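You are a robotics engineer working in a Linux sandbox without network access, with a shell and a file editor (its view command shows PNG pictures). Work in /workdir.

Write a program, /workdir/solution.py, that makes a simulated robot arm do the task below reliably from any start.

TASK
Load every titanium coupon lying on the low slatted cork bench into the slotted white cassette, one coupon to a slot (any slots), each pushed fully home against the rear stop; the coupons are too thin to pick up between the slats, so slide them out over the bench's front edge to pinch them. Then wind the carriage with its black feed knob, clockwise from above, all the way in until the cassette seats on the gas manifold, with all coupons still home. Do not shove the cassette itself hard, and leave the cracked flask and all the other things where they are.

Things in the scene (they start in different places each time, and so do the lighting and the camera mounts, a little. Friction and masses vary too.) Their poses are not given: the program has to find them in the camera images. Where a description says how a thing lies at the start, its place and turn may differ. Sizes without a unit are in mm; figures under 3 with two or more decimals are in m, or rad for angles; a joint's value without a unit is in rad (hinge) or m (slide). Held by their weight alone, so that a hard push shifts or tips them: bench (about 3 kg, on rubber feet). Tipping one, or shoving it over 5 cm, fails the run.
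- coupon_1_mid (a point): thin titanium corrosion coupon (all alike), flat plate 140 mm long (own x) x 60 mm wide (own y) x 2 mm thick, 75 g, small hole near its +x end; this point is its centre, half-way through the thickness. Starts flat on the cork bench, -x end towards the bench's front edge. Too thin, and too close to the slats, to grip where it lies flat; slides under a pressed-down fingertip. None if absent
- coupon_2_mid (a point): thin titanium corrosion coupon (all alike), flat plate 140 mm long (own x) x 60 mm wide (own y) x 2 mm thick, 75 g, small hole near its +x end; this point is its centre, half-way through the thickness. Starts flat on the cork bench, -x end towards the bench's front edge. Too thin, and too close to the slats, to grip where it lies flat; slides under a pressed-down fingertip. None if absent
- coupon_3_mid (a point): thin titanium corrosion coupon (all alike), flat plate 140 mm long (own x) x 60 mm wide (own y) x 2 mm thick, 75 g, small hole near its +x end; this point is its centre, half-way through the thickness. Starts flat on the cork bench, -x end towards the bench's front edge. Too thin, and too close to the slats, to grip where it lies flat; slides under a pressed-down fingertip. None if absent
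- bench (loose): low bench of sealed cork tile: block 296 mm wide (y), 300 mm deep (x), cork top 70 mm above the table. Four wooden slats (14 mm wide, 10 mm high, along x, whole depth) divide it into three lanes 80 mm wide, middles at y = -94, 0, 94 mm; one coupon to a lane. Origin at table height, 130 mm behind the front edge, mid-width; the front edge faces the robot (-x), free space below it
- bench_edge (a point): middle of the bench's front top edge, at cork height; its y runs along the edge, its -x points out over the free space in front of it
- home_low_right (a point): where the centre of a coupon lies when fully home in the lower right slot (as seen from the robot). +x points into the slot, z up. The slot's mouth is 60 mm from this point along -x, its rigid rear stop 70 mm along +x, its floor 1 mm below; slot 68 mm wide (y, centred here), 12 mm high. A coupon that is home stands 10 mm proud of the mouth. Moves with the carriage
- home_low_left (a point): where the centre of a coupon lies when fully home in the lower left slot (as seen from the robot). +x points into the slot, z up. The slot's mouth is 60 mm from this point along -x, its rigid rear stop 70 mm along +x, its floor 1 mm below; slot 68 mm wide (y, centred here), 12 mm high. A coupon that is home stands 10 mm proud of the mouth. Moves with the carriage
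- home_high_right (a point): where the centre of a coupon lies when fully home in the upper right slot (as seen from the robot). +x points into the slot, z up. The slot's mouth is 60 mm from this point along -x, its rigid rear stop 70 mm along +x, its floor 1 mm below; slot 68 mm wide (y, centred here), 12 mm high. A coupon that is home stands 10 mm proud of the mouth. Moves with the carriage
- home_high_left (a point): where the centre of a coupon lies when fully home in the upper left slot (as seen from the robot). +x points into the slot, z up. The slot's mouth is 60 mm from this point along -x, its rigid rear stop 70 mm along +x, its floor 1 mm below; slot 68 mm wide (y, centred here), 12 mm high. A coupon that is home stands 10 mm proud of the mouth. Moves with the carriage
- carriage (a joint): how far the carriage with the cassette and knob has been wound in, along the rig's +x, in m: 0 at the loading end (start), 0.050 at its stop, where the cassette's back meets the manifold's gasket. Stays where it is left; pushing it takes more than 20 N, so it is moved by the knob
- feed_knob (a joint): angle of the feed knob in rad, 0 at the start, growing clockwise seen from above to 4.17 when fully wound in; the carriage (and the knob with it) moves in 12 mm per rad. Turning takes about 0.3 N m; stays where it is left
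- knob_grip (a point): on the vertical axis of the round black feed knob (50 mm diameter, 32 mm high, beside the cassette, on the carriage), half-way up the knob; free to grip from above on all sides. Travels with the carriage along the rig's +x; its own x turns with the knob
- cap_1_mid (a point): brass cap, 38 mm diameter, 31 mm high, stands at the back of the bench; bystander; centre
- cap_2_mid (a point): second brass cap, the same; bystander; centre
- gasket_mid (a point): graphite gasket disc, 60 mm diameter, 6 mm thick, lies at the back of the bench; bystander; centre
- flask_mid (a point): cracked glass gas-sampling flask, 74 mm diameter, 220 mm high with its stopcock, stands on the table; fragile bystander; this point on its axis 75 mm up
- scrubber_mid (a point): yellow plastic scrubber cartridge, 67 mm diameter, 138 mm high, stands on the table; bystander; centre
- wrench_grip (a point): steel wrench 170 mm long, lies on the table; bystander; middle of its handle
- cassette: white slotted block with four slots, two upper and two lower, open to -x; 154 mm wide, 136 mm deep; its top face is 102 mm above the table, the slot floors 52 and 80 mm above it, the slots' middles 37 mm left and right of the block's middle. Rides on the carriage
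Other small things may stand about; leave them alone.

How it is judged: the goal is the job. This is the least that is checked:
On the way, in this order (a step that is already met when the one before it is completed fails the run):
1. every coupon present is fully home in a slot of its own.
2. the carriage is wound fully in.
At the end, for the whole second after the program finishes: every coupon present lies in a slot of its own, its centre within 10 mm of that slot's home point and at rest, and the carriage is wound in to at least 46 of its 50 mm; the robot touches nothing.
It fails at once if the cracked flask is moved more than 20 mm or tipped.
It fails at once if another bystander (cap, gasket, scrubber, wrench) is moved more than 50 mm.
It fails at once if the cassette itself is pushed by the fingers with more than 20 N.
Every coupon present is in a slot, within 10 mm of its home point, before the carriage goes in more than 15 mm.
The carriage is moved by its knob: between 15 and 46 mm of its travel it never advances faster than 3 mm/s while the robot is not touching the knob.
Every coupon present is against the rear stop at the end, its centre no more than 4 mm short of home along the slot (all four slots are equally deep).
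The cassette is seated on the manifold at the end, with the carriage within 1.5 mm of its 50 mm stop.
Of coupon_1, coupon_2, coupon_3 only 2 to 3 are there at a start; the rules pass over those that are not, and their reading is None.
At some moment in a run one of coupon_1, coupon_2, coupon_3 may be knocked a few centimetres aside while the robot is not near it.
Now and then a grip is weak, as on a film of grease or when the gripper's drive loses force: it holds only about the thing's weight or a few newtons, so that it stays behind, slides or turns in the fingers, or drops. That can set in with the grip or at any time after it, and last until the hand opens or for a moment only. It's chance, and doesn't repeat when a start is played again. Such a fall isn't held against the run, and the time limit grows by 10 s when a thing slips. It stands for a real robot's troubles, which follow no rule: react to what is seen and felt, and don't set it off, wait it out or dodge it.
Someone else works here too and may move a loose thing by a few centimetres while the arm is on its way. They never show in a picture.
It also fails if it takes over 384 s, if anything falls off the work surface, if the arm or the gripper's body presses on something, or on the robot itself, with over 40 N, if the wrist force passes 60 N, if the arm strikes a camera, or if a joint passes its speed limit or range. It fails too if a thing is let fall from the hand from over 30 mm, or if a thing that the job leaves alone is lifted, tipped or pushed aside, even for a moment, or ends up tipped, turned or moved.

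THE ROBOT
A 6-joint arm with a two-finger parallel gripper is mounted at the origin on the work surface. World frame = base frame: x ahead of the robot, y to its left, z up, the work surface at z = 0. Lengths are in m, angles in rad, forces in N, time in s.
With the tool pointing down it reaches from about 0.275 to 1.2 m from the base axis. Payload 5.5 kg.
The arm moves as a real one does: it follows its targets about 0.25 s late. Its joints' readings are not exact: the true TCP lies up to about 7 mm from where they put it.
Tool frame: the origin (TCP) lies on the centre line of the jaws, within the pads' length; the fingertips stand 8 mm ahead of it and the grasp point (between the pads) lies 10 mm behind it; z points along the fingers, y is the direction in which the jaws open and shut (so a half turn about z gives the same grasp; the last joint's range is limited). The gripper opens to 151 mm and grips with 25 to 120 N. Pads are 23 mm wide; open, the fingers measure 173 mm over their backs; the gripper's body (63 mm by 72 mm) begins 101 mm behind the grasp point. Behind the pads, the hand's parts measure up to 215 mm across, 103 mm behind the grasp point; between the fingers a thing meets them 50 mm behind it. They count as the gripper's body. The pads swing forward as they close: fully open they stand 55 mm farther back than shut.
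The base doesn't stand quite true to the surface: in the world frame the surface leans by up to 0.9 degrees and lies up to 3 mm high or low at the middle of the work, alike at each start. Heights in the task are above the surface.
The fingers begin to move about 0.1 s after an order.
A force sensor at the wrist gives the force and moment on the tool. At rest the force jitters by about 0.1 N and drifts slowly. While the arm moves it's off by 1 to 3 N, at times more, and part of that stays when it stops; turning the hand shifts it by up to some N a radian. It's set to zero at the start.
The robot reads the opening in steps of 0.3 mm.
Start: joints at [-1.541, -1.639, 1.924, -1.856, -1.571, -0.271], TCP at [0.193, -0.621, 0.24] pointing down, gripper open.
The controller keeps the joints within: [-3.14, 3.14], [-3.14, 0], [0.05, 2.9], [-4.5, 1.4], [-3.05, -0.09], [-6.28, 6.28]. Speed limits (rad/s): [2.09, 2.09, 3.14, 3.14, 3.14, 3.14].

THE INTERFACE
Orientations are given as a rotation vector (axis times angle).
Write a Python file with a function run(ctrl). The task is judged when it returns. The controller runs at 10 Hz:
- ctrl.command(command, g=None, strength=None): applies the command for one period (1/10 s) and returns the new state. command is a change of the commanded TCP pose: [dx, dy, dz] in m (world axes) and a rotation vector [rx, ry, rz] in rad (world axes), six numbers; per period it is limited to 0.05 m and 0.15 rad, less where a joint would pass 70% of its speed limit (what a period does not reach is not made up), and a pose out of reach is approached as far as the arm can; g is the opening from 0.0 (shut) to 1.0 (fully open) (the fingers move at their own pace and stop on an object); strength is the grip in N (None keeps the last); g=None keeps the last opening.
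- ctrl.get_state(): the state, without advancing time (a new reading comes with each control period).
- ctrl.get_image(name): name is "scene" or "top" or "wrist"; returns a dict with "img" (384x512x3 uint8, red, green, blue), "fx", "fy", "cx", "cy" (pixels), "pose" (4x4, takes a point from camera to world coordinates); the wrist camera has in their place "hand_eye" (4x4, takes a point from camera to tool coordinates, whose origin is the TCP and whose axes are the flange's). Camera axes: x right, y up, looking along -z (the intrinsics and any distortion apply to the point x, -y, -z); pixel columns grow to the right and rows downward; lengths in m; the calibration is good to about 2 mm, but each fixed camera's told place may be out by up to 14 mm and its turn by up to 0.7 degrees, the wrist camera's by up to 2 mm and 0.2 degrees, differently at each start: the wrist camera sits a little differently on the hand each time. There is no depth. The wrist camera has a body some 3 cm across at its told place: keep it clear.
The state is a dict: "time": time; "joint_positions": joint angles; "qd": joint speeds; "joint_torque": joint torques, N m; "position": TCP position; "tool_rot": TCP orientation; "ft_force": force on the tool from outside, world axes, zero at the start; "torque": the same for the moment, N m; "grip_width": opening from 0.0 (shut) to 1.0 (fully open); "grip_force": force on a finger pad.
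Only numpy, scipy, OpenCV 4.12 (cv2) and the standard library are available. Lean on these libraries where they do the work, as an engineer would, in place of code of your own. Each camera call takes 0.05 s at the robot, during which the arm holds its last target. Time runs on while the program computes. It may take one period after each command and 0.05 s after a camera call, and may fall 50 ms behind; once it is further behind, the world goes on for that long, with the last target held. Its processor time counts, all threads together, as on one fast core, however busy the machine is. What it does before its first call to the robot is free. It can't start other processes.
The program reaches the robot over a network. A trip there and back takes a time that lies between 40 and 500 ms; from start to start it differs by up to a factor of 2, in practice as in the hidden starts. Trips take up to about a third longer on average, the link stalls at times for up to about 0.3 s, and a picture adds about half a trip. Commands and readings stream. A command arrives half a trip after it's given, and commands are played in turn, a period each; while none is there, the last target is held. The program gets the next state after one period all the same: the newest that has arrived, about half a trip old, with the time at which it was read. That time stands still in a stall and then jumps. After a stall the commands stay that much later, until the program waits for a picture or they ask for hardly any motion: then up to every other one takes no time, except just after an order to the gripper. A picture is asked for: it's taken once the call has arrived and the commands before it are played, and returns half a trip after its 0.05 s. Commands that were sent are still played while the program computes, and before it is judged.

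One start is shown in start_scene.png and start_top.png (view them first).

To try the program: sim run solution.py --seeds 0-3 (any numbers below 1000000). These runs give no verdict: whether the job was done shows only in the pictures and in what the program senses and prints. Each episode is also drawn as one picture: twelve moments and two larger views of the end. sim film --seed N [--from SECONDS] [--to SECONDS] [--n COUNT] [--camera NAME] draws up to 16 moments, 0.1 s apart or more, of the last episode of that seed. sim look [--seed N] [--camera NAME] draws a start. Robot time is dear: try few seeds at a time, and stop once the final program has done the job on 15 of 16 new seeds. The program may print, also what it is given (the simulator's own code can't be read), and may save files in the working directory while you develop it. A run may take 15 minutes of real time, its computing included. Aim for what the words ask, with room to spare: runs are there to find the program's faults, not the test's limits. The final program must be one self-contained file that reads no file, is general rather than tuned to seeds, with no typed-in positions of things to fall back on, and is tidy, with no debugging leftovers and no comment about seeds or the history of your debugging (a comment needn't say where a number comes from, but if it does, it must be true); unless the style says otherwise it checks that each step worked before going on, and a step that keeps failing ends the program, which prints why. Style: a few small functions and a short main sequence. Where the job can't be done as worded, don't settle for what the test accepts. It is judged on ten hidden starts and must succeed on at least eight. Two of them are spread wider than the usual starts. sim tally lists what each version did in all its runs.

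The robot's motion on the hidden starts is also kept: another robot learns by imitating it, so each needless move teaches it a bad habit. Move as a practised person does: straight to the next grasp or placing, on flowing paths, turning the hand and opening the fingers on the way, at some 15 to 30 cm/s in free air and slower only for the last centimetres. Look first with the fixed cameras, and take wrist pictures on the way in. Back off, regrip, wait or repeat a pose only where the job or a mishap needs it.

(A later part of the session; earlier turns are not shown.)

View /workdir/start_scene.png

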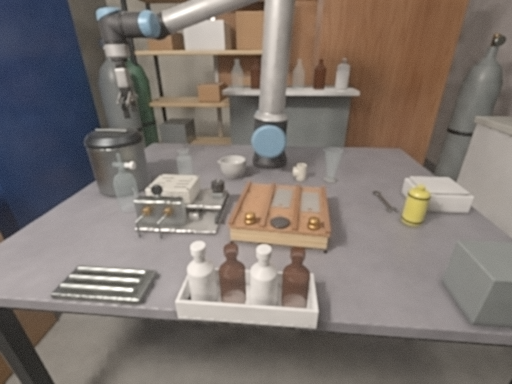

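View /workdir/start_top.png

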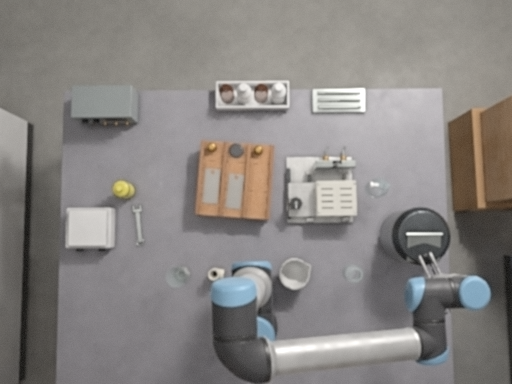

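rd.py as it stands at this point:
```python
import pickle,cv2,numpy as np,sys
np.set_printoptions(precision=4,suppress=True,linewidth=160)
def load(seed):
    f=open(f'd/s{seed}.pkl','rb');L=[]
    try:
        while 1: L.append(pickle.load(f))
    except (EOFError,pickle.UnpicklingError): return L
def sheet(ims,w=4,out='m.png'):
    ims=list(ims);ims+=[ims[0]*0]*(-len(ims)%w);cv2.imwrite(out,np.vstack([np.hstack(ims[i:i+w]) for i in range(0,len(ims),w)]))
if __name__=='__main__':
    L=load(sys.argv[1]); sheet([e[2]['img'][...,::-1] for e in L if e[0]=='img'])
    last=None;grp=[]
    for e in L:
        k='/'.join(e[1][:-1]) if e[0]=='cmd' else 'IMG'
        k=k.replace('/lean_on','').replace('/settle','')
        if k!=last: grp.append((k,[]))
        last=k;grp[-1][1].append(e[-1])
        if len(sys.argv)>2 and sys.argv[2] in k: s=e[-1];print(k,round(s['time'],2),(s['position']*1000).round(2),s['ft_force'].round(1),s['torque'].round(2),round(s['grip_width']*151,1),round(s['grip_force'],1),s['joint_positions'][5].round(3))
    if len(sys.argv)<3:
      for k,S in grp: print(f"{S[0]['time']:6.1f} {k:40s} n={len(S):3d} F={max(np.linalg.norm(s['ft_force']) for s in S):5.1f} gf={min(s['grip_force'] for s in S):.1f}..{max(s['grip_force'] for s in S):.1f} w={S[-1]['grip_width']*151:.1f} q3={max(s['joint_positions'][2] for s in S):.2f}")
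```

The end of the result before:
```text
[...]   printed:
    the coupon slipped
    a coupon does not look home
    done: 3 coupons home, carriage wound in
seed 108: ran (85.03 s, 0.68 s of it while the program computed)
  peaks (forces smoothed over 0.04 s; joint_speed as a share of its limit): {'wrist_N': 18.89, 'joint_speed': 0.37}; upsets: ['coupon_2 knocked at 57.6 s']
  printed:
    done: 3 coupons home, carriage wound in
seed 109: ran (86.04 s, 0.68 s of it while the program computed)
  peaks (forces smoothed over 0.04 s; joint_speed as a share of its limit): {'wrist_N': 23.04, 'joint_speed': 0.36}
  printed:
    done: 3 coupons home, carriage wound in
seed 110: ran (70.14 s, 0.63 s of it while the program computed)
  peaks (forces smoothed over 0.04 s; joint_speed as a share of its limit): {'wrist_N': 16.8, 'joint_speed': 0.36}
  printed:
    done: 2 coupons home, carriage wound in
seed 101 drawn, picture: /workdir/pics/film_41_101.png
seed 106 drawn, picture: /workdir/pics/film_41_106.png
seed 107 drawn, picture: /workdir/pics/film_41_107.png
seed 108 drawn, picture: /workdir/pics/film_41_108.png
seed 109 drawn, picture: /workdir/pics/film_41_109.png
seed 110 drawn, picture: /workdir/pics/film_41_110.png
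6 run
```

```bash
cd /workdir && cat > ends.py <<'E'
import cv2,numpy as np,sys,glob,os
from rd import sheet
ims=[];tops=[]
for s in sys.argv[1:]:
    f=max(glob.glob(f'pics/film_*_{s}.png'),key=os.path.getmtime); im=cv2.imread(f)[675:]
    a=cv2.resize(im[:,:600],(560,420),interpolation=cv2.INTER_CUBIC); b=cv2.resize(im[90:,660:1160],(583,420))
    t=np.hstack([a[:,90:],b]).copy(); cv2.putText(t,s,(5,25),0,.8,(0,0,255),2); ims.append(t)
sheet(ims,2)
E
python3 ends.py 101 106 107 108 109 110; sim tally | tail -3
```

View /workdir/m.png

```text
version 15, dev.py: 1 runs, on seeds 12; peak wrist force 26 N, highest fall 11 mm, largest shift of a thing to be left alone 11 mm
version 16, solution.py: 6 runs, on seeds 100-105; peak wrist force 24 N, highest fall 1 mm, largest shift of a thing to be left alone 0 mm
version 17, solution.py as it stands: 6 runs, on seeds 101,106-110; peak wrist force 23 N, highest fall 2 mm, largest shift of a thing to be left alone 0 mm
```

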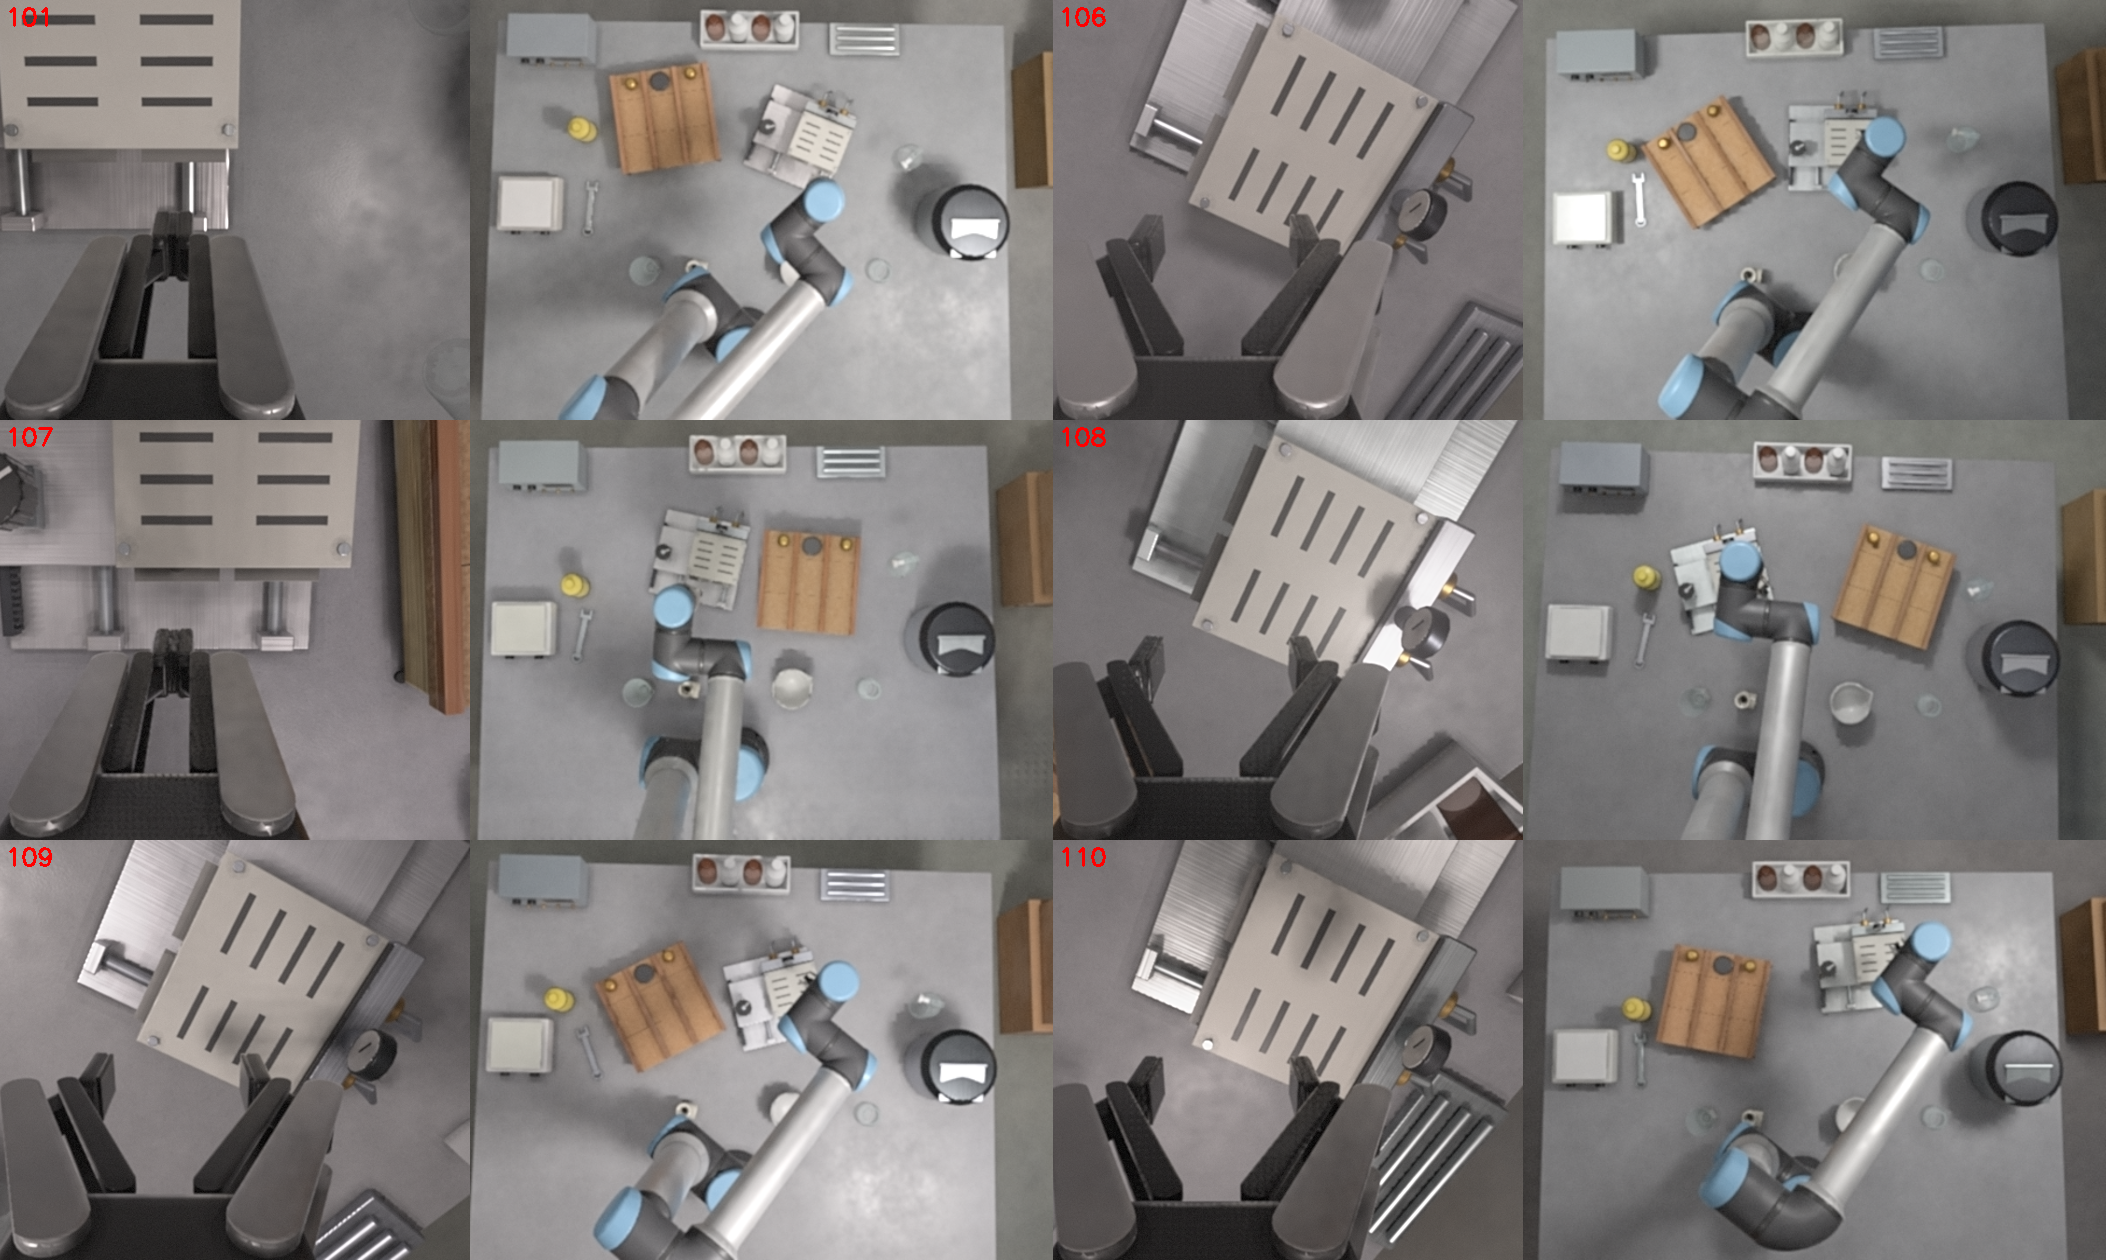

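```bash
cd /workdir && sim film --seed 12 --from 0 --to 104 --n 2 --camera top; sim film --seed 12 --from 0 --to 104 --n 16 --camera top; ls -t pics | head -3; python3 -c "
import cv2,glob,os
for f in sorted(glob.glob('pics/part*_12.png'),key=os.path.getmtime): print(f,cv2.imread(f).shape)"
```

```text
picture: /workdir/pics/part_3_12.png
picture: /workdir/pics/part_4_12.png
part_4_12.png
part_3_12.png
film_41_110.png
pics/part_3_12.png (450, 1200, 3)
pics/part_4_12.png (900, 1200, 3)
```

```bash
cd /workdir && python3 -c "
import cv2,numpy as np
im=cv2.imread('pics/part_3_12.png'); a,b=im[:,:600],im[:,600:]
d=cv2.absdiff(a,b)*4
cv2.imwrite('m.png',cv2.resize(np.vstack([np.hstack([a[90:,60:540],b[90:,60:540]]),np.hstack([d[90:,60:540],d[90:,60:540]*0])]),None,fx=2,fy=2,interpolation=cv2.INTER_CUBIC))"
```

View /workdir/m.png

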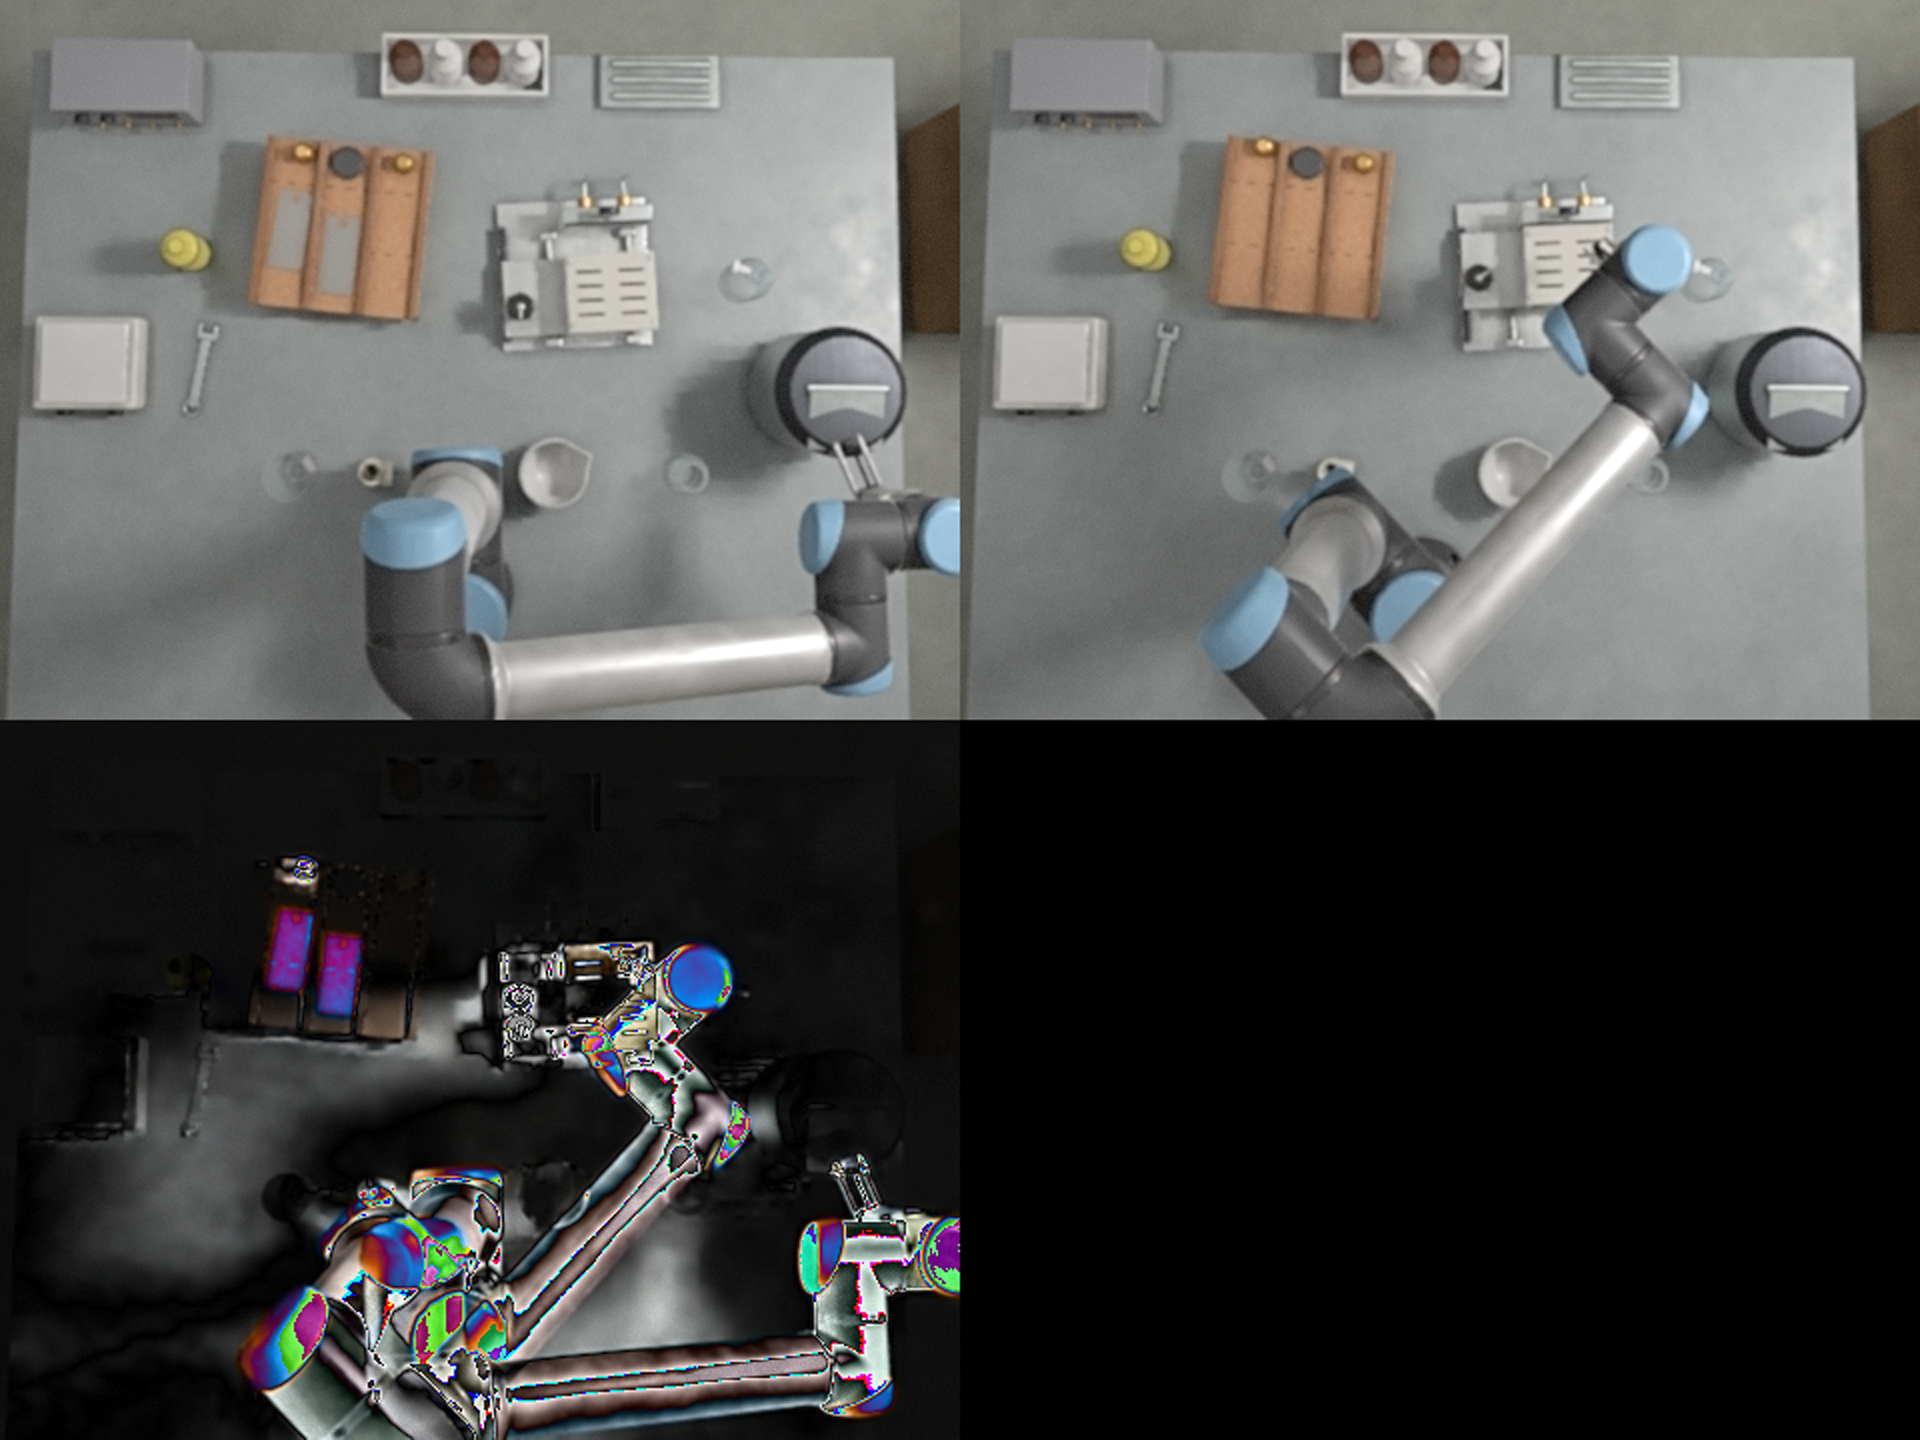

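```bash
cd /workdir && sim film --seed 12 --from 17 --to 18.2 --n 2 --camera top >/dev/null; python3 -c "
import cv2,numpy as np,glob,os
im=cv2.imread(max(glob.glob('pics/part*_12.png'),key=os.path.getmtime)); a,b=im[:,:600],im[:,600:]
cv2.imwrite('m.png',cv2.resize(np.hstack([a[140:320,160:340],b[140:320,160:340]]),None,fx=4,fy=4,interpolation=cv2.INTER_CUBIC))"
```

View /workdir/m.png

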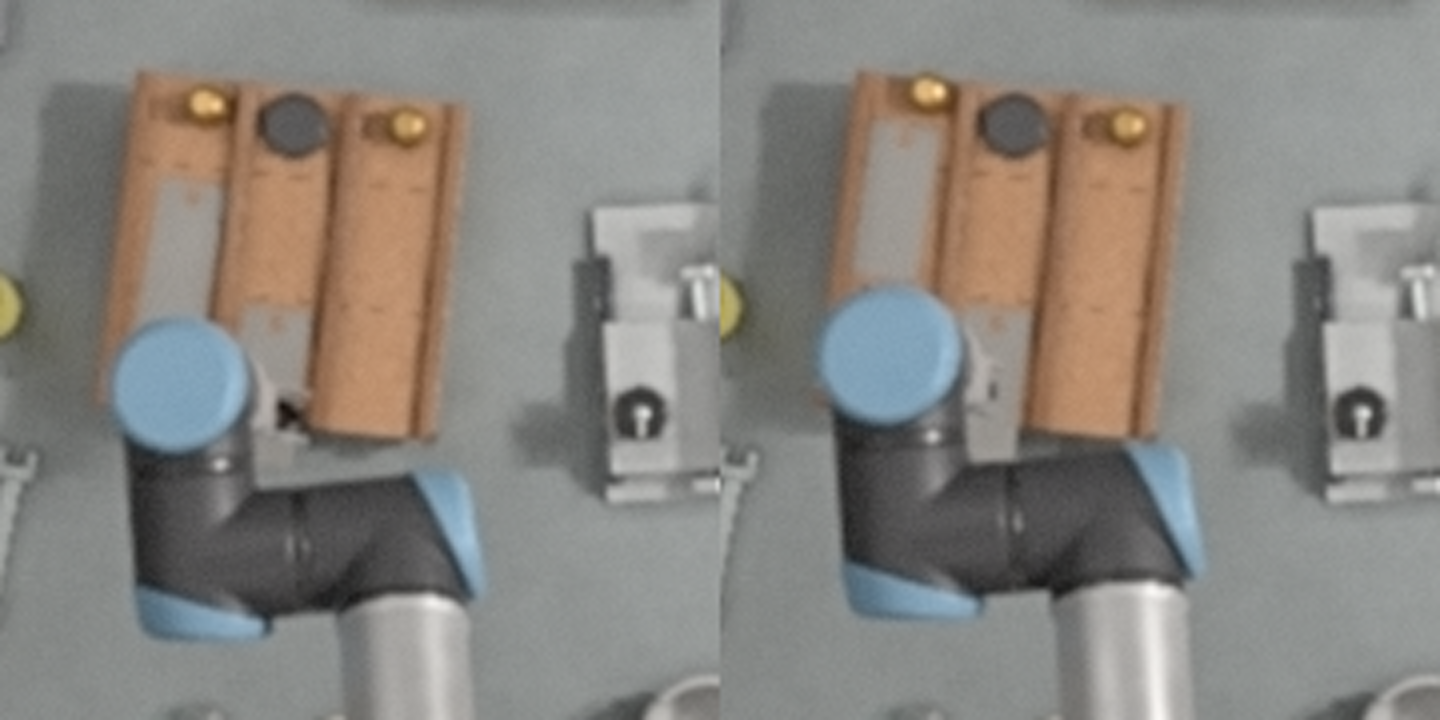

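```bash
cd /workdir && sed -n '445,800p' solution.py
```

```text
            found = find(view)
            if found is not None:
                return view, found
        raise Failed(f"the wrist camera does not see the {name}")

    def holding(self, expected, pitch_limit, reach=3, upto=COUPON[0]):
        """The coupon's pose in the hand's frame, or None if it is gone or has swung away from expected."""
        view, edges = self.picture(), outline(COUPON)
        guess = np.r_[place(self.pose, expected[:3]), self.pose[3:] + expected[3:]]
        coupon, share = fit_edges(view, view.img, edges[edges[:, 0] < upto], guess, [0, 1, 2, 3, 4], (reach, 3, 3))
        held = np.r_[relative(self.pose, coupon), coupon[3:] - self.pose[3:]]
        square_on = self.has_coupon and self.gap > ROLLED_GAP
        return held if square_on and share > 0.62 and abs(held[4] - expected[4]) < pitch_limit else None


# ---------------------------------------------------------------- taking a coupon

def slide_out(arm, bench, coupon, lane, margin):
    """Press on the coupon and draw it along its lane until it overhangs; returns its height."""
    press = arm.corrected(shifted(coupon, PRESS_AT, z=TIP))
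    arm.glide((shifted(press, z=0.020), 0.2, 0), (shifted(press, z=margin), 0.06))
    if arm.feel(DOWN, margin + 0.007) is None:
        raise Failed("the fingertips do not feel the coupon")
    start = arm.target
    end = arm.corrected(shifted(bench, DRAWN_OUT + PRESS_AT, lane))
    steps = int(np.linalg.norm((end - start)[:2]) / 0.07 / PERIOD) + 4
    for share in (1 - np.cos(np.linspace(0, np.pi, steps + 1)[1:])) / 2:
        arm.lean_on(start + share * (end - start), DOWN, 0.0008)
    for _ in range(15):
        if np.linalg.norm((arm.pose - end)[:2]) < 0.004:
            break
        arm.lean_on(end, DOWN, 0.0008)
    arm.exit = [(shifted(arm.target, z=0.018), 0.1)]
    return arm.pose[2] - TIP


def pinch_and_lift(arm, depth, strength):
    """Close on the coupon, whose top is depth above the TCP, and lift; None if that does not hold."""
    grip = arm.target
    arm.set_fingers(0, strength)
    arm.glide((shifted(grip, z=0.024), 0.1))
    arm.settle(0.012)
    held = arm.holding(np.array([-GRIP_AT, 0, depth, 0, 0]), 0.06, reach=8)
    if held is not None and arm.state["grip_force"] > WEAK:
        return held
    print("the pinch did not hold")
    if arm.has_coupon:
        arm.glide((shifted(grip, 0.020, z=0.021), 0.06))  # well back over the bench, fingertips above the slats
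        arm.settle(0.003)
    arm.set_fingers(LOOSE_GAP)
    arm.exit = [(shifted(arm.target, z=0.06), 0.15)]
    return None


def take_from_lane(arm, scene, x, lane):
    """Returns (whether the coupon was there, its pose in the hand or None)."""
    view, scene.bench = arm.search(shifted(scene.bench, x - 0.040, lane, 0.13), 0,
                                   lambda v: find_bench(v, scene.bench), "bench")
    coupon = find_in_lane(view, scene.bench, lane)
    if coupon is None:
        return False, None
    if scene.bench_touched:
        coupon[2] = scene.bench[2] + THICKNESS
    else:
        scene.bench = fit_bench(view, at_height(scene.bench, coupon[2] - THICKNESS))[0]
    top = slide_out(arm, scene.bench, coupon, lane, 0.002 if scene.bench_touched else 0.0045)
    scene.bench[2], scene.bench_touched = top - THICKNESS, True
    grip = arm.corrected(shifted(scene.bench, DRAWN_OUT + GRIP_AT, lane, THICKNESS - PINCH_DEPTH))
    arm.glide((shifted(grip, -0.008, z=0.034), 0.15, PINCH_GAP), (shifted(grip, -0.003, z=0.01), 0.1), (grip, 0.1))
    arm.settle(0.004)
    held = pinch_and_lift(arm, PINCH_DEPTH, FIRM)
    if held is not None:
        out = at_height(shifted(arm.target, -0.095), scene.table + CARRY_HEIGHT)
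        out[0] = max(out[0], min(BASE_CLEARANCE, arm.target[0]))
        arm.exit = [(out, 0.2)]
    return True, held


def leave_upwards(arm, scene):
    arm.exit = [(at_height(arm.target, max(arm.target[2], scene.table + CARRY_HEIGHT)), 0.2)]


def roomier_end(scene, coupon):
    """The coupon's pose, turned end for end if that keeps the fingers better clear of bench and rig."""
    def room(pose):
        gaps = [np.abs(relative(top, shifted(pose, GRIP_AT))[:2]) - size / 2 for top, size, _ in scene.blocks()]
        return min(0.05, *np.linalg.norm(np.maximum(gaps, 0), axis=1))

    return max(coupon, shifted(coupon, yaw=-np.copysign(np.pi, coupon[3])), key=room)


def seek_on_table(arm, scene, places):
    """Look for a fallen coupon from high above each place in turn, then closely; its pose or None."""
    for near in places:
        leave_upwards(arm, scene)
        high = np.r_[max(near[0], BASE_CLEARANCE), near[1], scene.table + 0.34, scene.cassette[3], 0]
        coupon = find_on_table(arm.look(high, LOOSE_GAP), scene, high, 0.25)
        if coupon is not None:
            coupon = roomier_end(scene, coupon)
            coupon = find_on_table(arm.look(shifted(coupon, GRIP_AT, z=0.14), LOOSE_GAP), scene, coupon, 0.02)
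        if coupon is not None:
            return coupon
    return None


def take_from_table(arm, scene, places):
    """Pinch a fallen coupon with the fingertips on the table; returns as take_from_lane does."""
    coupon = seek_on_table(arm, scene, places)
    if coupon is None:
        return False, None
    grip = at_height(arm.corrected(shifted(coupon, GRIP_AT)), scene.table + tip_reach(LOOSE_GAP))
    clear = arm.glide((shifted(grip, z=0.03), 0.12), (shifted(grip, z=0.007), 0.04),
                      until=lambda: arm.state["grip_force"] > 1)
    if not clear or arm.feel(DOWN, 0.014, lead=0.0007) is None:
        raise Failed("the fingers cannot get down beside the fallen coupon")
    arm.step(shifted(arm.pose, z=tip_reach(HELD_GAP) - tip_reach(LOOSE_GAP) + 0.0001))
    arm.settle(0.0005)
    held = pinch_and_lift(arm, THICKNESS - tip_reach(HELD_GAP), LIGHT)
    if held is not None:
        arm.exit = [(at_height(arm.target, scene.table + CARRY_HEIGHT + 0.02), 0.2)]
    return True, held


def lay_down(arm, scene):
    """Lay a coupon that has swung in the fingers flat on the table, crosswise in front of the rig."""
    spot = at_height(shifted(scene.cassette, -0.152, 0.04, yaw=np.pi / 2), scene.table)
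    arc = [(shifted(spot, x, z=z), 0.06) for x, z in ((0, 0.099), (-0.05, 0.087), (-0.08, 0.058), (-0.095, 0.008))]
    arm.glide((at_height(arm.target, scene.table + CARRY_HEIGHT), 0.1), (shifted(spot, z=CARRY_HEIGHT), 0.1), *arc)
    arm.settle(0.002)
    arm.set_fingers(LOOSE_GAP)


# ---------------------------------------------------------------- loading the cassette

def hand_for(held, mouth, depth, height):
    """The hand's pose that puts the held coupon level, its far end depth into the slot and height above its floor."""
    turned = np.r_[0, 0, 0, mouth[3:] - held[3:]]
    centre = place(mouth, [depth - COUPON[0] / 2, 0, height + THICKNESS / 2])
    return np.r_[centre - place(turned, held[:3]), turned[3:]]


def carry(arm, scene, held, mouth):
    """Bring the coupon before the slot, round the front of bench and rig so that a slip lands on bare table."""
    start, end = arm.exit[-1][0], at_height(hand_for(held, mouth, -0.015, 0), scene.table + CARRY_HEIGHT)
    corners = np.vstack([place(scene.bench, [[-0.24, -0.17, 0], [-0.24, 0.17, 0]]),
                         place(scene.cassette, [[-0.18, -0.11, 0], [-0.18, 0.2, 0]])])
    via, bulge = [], 0.02
    for x, y, _ in corners:
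        share = (y - start[1]) / (end[1] - start[1])
        pose = start + share * (end - start)
        if 0 < share < 1 and pose[0] - max(x, BASE_CLEARANCE) > bulge:
            bulge = pose[0] - max(x, BASE_CLEARANCE)
            via = [(pose - [bulge, 0, 0, 0, 0], FAST)]
    if not arm.glide(*via, (end, FAST), until=lambda: arm.gap < HELD_GAP - 0.006):
        return None
    seen = arm.holding(held, 0.10)
    return seen if seen is None or abs(seen[4] - held[4]) > 0.04 else (seen + held) / 2


def insert(arm, held, mouth):
    """Feed the coupon in as far as the fingers allow and let go; how far it then stands proud, or None."""
    def blocked():
        return (rest["ft_force"] - arm.state["ft_force"]) @ axes(mouth)[:, 0] > 9

    def off_aim():
        return blocked() or abs(arm.state["grip_force"] - rest["grip_force"]) > 2

    rest, depth = arm.state, COUPON[0] / 2 + held[0] - 0.0235 + arm.trim[0]
    before = hand_for(held, mouth, -0.015, 0.006)
    if (arm.glide((before, 0.15), (hand_for(held, mouth, 0.010, 0.006), 0.03), until=off_aim)
            and arm.holding(held, 0.07, upto=0.045) is not None and not blocked()
            and arm.glide((hand_for(held, mouth, depth, 0.004), 0.1), until=blocked)):
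        arm.settle(0.006)
        arm.set_fingers(LOOSE_GAP)
        return COUPON[0] - depth
    arm.glide((at_height(shifted(before, -0.005), arm.target[2]), 0.08))
    return None


def pushing_pose(arm, mouth, proud):
    return shifted(mouth, arm.trim[0] - proud - PAD_FRONT, arm.trim[1], 0.001, pitch=PUSH_PITCH)


def push_home(arm, mouth, proud, scoop=0.0):
    """Get behind the coupon's end and push it with the shut fingertips to the stop; False if none is felt.

    Beginning up a slope of scoop lifts a drooping coupon, which a level push would jam.
    """
    def at(out):
        return shifted(pushing_pose(arm, mouth, out), z=-scoop * np.clip(out - MAY_SAG, 0, 0.027))

    for _ in range(TRIES):
        margin, near = 0.0022 if arm.trimmed else 0.0035, PROUD + 0.015
        arm.glide((at(proud + 0.015), 0.2))
        arm.settle(0.012)
        free = arm.glide((at(proud + 0.003), 0.05, 0), (at(np.clip(proud, near, MAY_SAG)), 0.08), (at(near), 0.09),
                         (at(PROUD + margin), 0.04), until=lambda: arm.state["grip_force"] > 3)
        gone = arm.feel(axes(mouth)[:, 0], margin + 0.006) if free else -np.inf
        if gone is None:
            arm.glide((at(near), 0.1))
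            return False
        if gone - margin > -0.004:
            arm.trim[0] += (gone - margin) * (0.5 if arm.trimmed else 1)
            arm.trimmed = True
            arm.exit = [(shifted(arm.target, -0.012), 0.1), (shifted(arm.target, -0.025, z=0.07), FAST)]
            return True
        arm.set_fingers(LOOSE_GAP)
        proud += 0.025
    raise Failed("the coupon does not go home")


def load_coupon(arm, scene, x, lane, slot):
    """Bring the lane's coupon home in the slot, fetching it again from wherever a slip leaves it."""
    on_bench, lost_at = True, shifted(scene.bench, -0.2, lane)
    for _ in range(TRIES + 2):
        mouth = mouth_of(shifted(scene.cassette, scene.travel), slot)
        if on_bench:
            there, held = take_from_lane(arm, scene, x, lane)
        else:
            places = lost_at, shifted(scene.bench, -0.25, lane), shifted(mouth, -0.12, 0.05)
            there, held = take_from_table(arm, scene, places)
        if held is None:
            x, on_bench, lost_at = -0.09, on_bench if there else not on_bench, arm.pose
            continue
        arm.trim[1] = held[0] * held[3] - held[1]
        held = carry(arm, scene, held, mouth)
        proud = None if held is None else insert(arm, held, mouth)
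        if proud is not None and push_home(arm, mouth, proud, SCOOP):
            return
        print("the coupon slipped")
        if arm.has_coupon:
            lay_down(arm, scene)
        x, on_bench, lost_at = -0.09, False, arm.pose
        if held is not None:
            scene.follow_carriage(arm)
    raise Failed("a coupon could not be brought into its slot")


# ---------------------------------------------------------------- winding in

def turn_knob(arm, knob, turned):
    """Turn the knob on from its angle, following the carriage and yielding to side load; True if a stop is felt."""
    grip = shifted(knob, z=-0.018)

    def hand(z=0.0):
        return shifted(grip, turned * FEED, z=z, yaw=-turned)

    arm.glide((hand(0.045), FAST, LOOSE_GAP), (hand(), 0.1))
    arm.settle(0.003)
    force, torque = arm.state["ft_force"], arm.state["torque"][2]
    arm.set_fingers(0)
    rate, stopped, efforts = 0.0, False, []
    while turned < TRAVEL / FEED + 0.35:
        load = arm.state["ft_force"] - force
        efforts.append(arm.state["torque"][2] - torque)
        stopped = efforts[-1] > 1.0
        slipping = len(efforts) > 10 and (arm.state["grip_force"] < WEAK or max(efforts[-3:]) < 0.04)
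        if stopped or slipping or np.linalg.norm(load) > 35:
            break
        eased = 0.8 * np.interp(np.linalg.norm(load[:2]), (12, 28), (1, 0.2))
        rate = min(rate + 0.2, eased, max(0.15, 2 * (TRAVEL / FEED - 0.05 - turned)))
        turned += rate * PERIOD
        grip[:3] += [8e-6, 8e-6, 2e-6] * load
        arm.step(hand())
    arm.set_fingers(LOOSE_GAP)
    arm.exit = [(shifted(arm.target, z=0.06), 0.15)]
    return stopped


def reseat(arm, view, seen, cassette, slots):
    """Push home again each coupon that the picture does not show to be home, upper ones first."""
    for slot in slots[::-1]:
        if not looks_home(view, seen, slot):
            print("a coupon does not look home")
            mouth = mouth_of(cassette, slot)
            arm.exit.append((at_height(pushing_pose(arm, mouth, 0.08), cassette[2] + 0.04), FAST, LOOSE_GAP))
            if not push_home(arm, mouth, 0.06):
                raise Failed("a coupon is missing from its slot")


def wind_in(arm, scene):
    """Wind the carriage to its stop, looking before and after that every coupon is home."""
    cassette, travel = shifted(scene.cassette, scene.travel), scene.travel
    view, seen = arm.search(shifted(cassette, -0.12, 0.07, 0.085, pitch=PUSH_PITCH), LOOSE_GAP,
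                            lambda v: find_cassette(v, cassette, 0.012), "cassette")
    start = arm.corrected(scene.cassette)
    knob = shifted(start, *find_knob(view, seen))
    reseat(arm, view, seen, cassette, scene.slots)
    for _ in range(TRIES):
        stopped = turn_knob(arm, knob, travel / FEED)
        guess = shifted(start, relative(knob, arm.pose)[0])
        over = np.r_[place(guess, [-CASSETTE[0] / 2, 0, 0.10]), arm.target[3], 0]
        view, seen = arm.search(shifted(over, -0.055), LOOSE_GAP, lambda v: find_cassette(v, guess, 0.012), "cassette")
        travel = relative(start, arm.corrected(seen))[0]
        if stopped and travel > TRAVEL - 0.003:
            return reseat(arm, view, seen, shifted(scene.cassette, TRAVEL), scene.slots)
    raise Failed("the knob does not wind the carriage to its stop")


# ---------------------------------------------------------------- the job

class Scene:
    """What is known of where the things are, from the top camera and a first wrist picture of the cassette."""

    def __init__(self, arm):
        shot = arm.ctrl.get_image("top")
        top = View(shot, shot["pose"])
        self.bench, rough, coupons = survey(top)
        side = np.sign(relative(rough, self.bench)[1])
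        self.coupons = sorted(coupons, key=lambda c: side * c[1])
        self.slots = choose_slots(top, rough, side, len(coupons))
        above = shifted(rough, *OVER_CASSETTE)
        rise = arm.target + 0.3 * (above - arm.target) * [0.7, 1, 0, 1, 0] + [0, 0, 0.07, 0, 0]
        arm.exit = [(rise, FAST, 0)]
        _, self.cassette = arm.search(above, 0, lambda v: find_cassette(v, rough, 0.06), "cassette")
        self.bench[:3] += (self.cassette - rough)[:3]
        self.table, self.bench_touched, self.travel = self.cassette[2] - CASSETTE_TOP, False, 0.0

    def blocks(self):
        """Top pose, size and height of the bench and of the rig."""
        return (self.bench, BENCH, BENCH_TOP), (shifted(self.cassette, *RIG_FROM_CASSETTE), RIG, CASSETTE_TOP)

    def follow_carriage(self, arm):
        """Look how far a mishap at the slot has shoved the carriage in."""
        leave_upwards(arm, self)
        _, seen = arm.search(shifted(self.cassette, *OVER_CASSETTE), LOOSE_GAP,
                             lambda v: find_cassette(v, self.cassette, 0.03), "cassette")
        self.travel = max(0.0, relative(self.cassette, seen)[0])


def run(ctrl):
    arm = Arm(ctrl)
    try:
        scene = Scene(arm)
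        for (x, lane), slot in zip(scene.coupons, scene.slots):
            load_coupon(arm, scene, x, lane, slot)
        wind_in(arm, scene)
        print("done:", len(scene.slots), "coupons home, carriage wound in")
    except Failed as why:
        print("stopped:", why)
    arm.glide()
```

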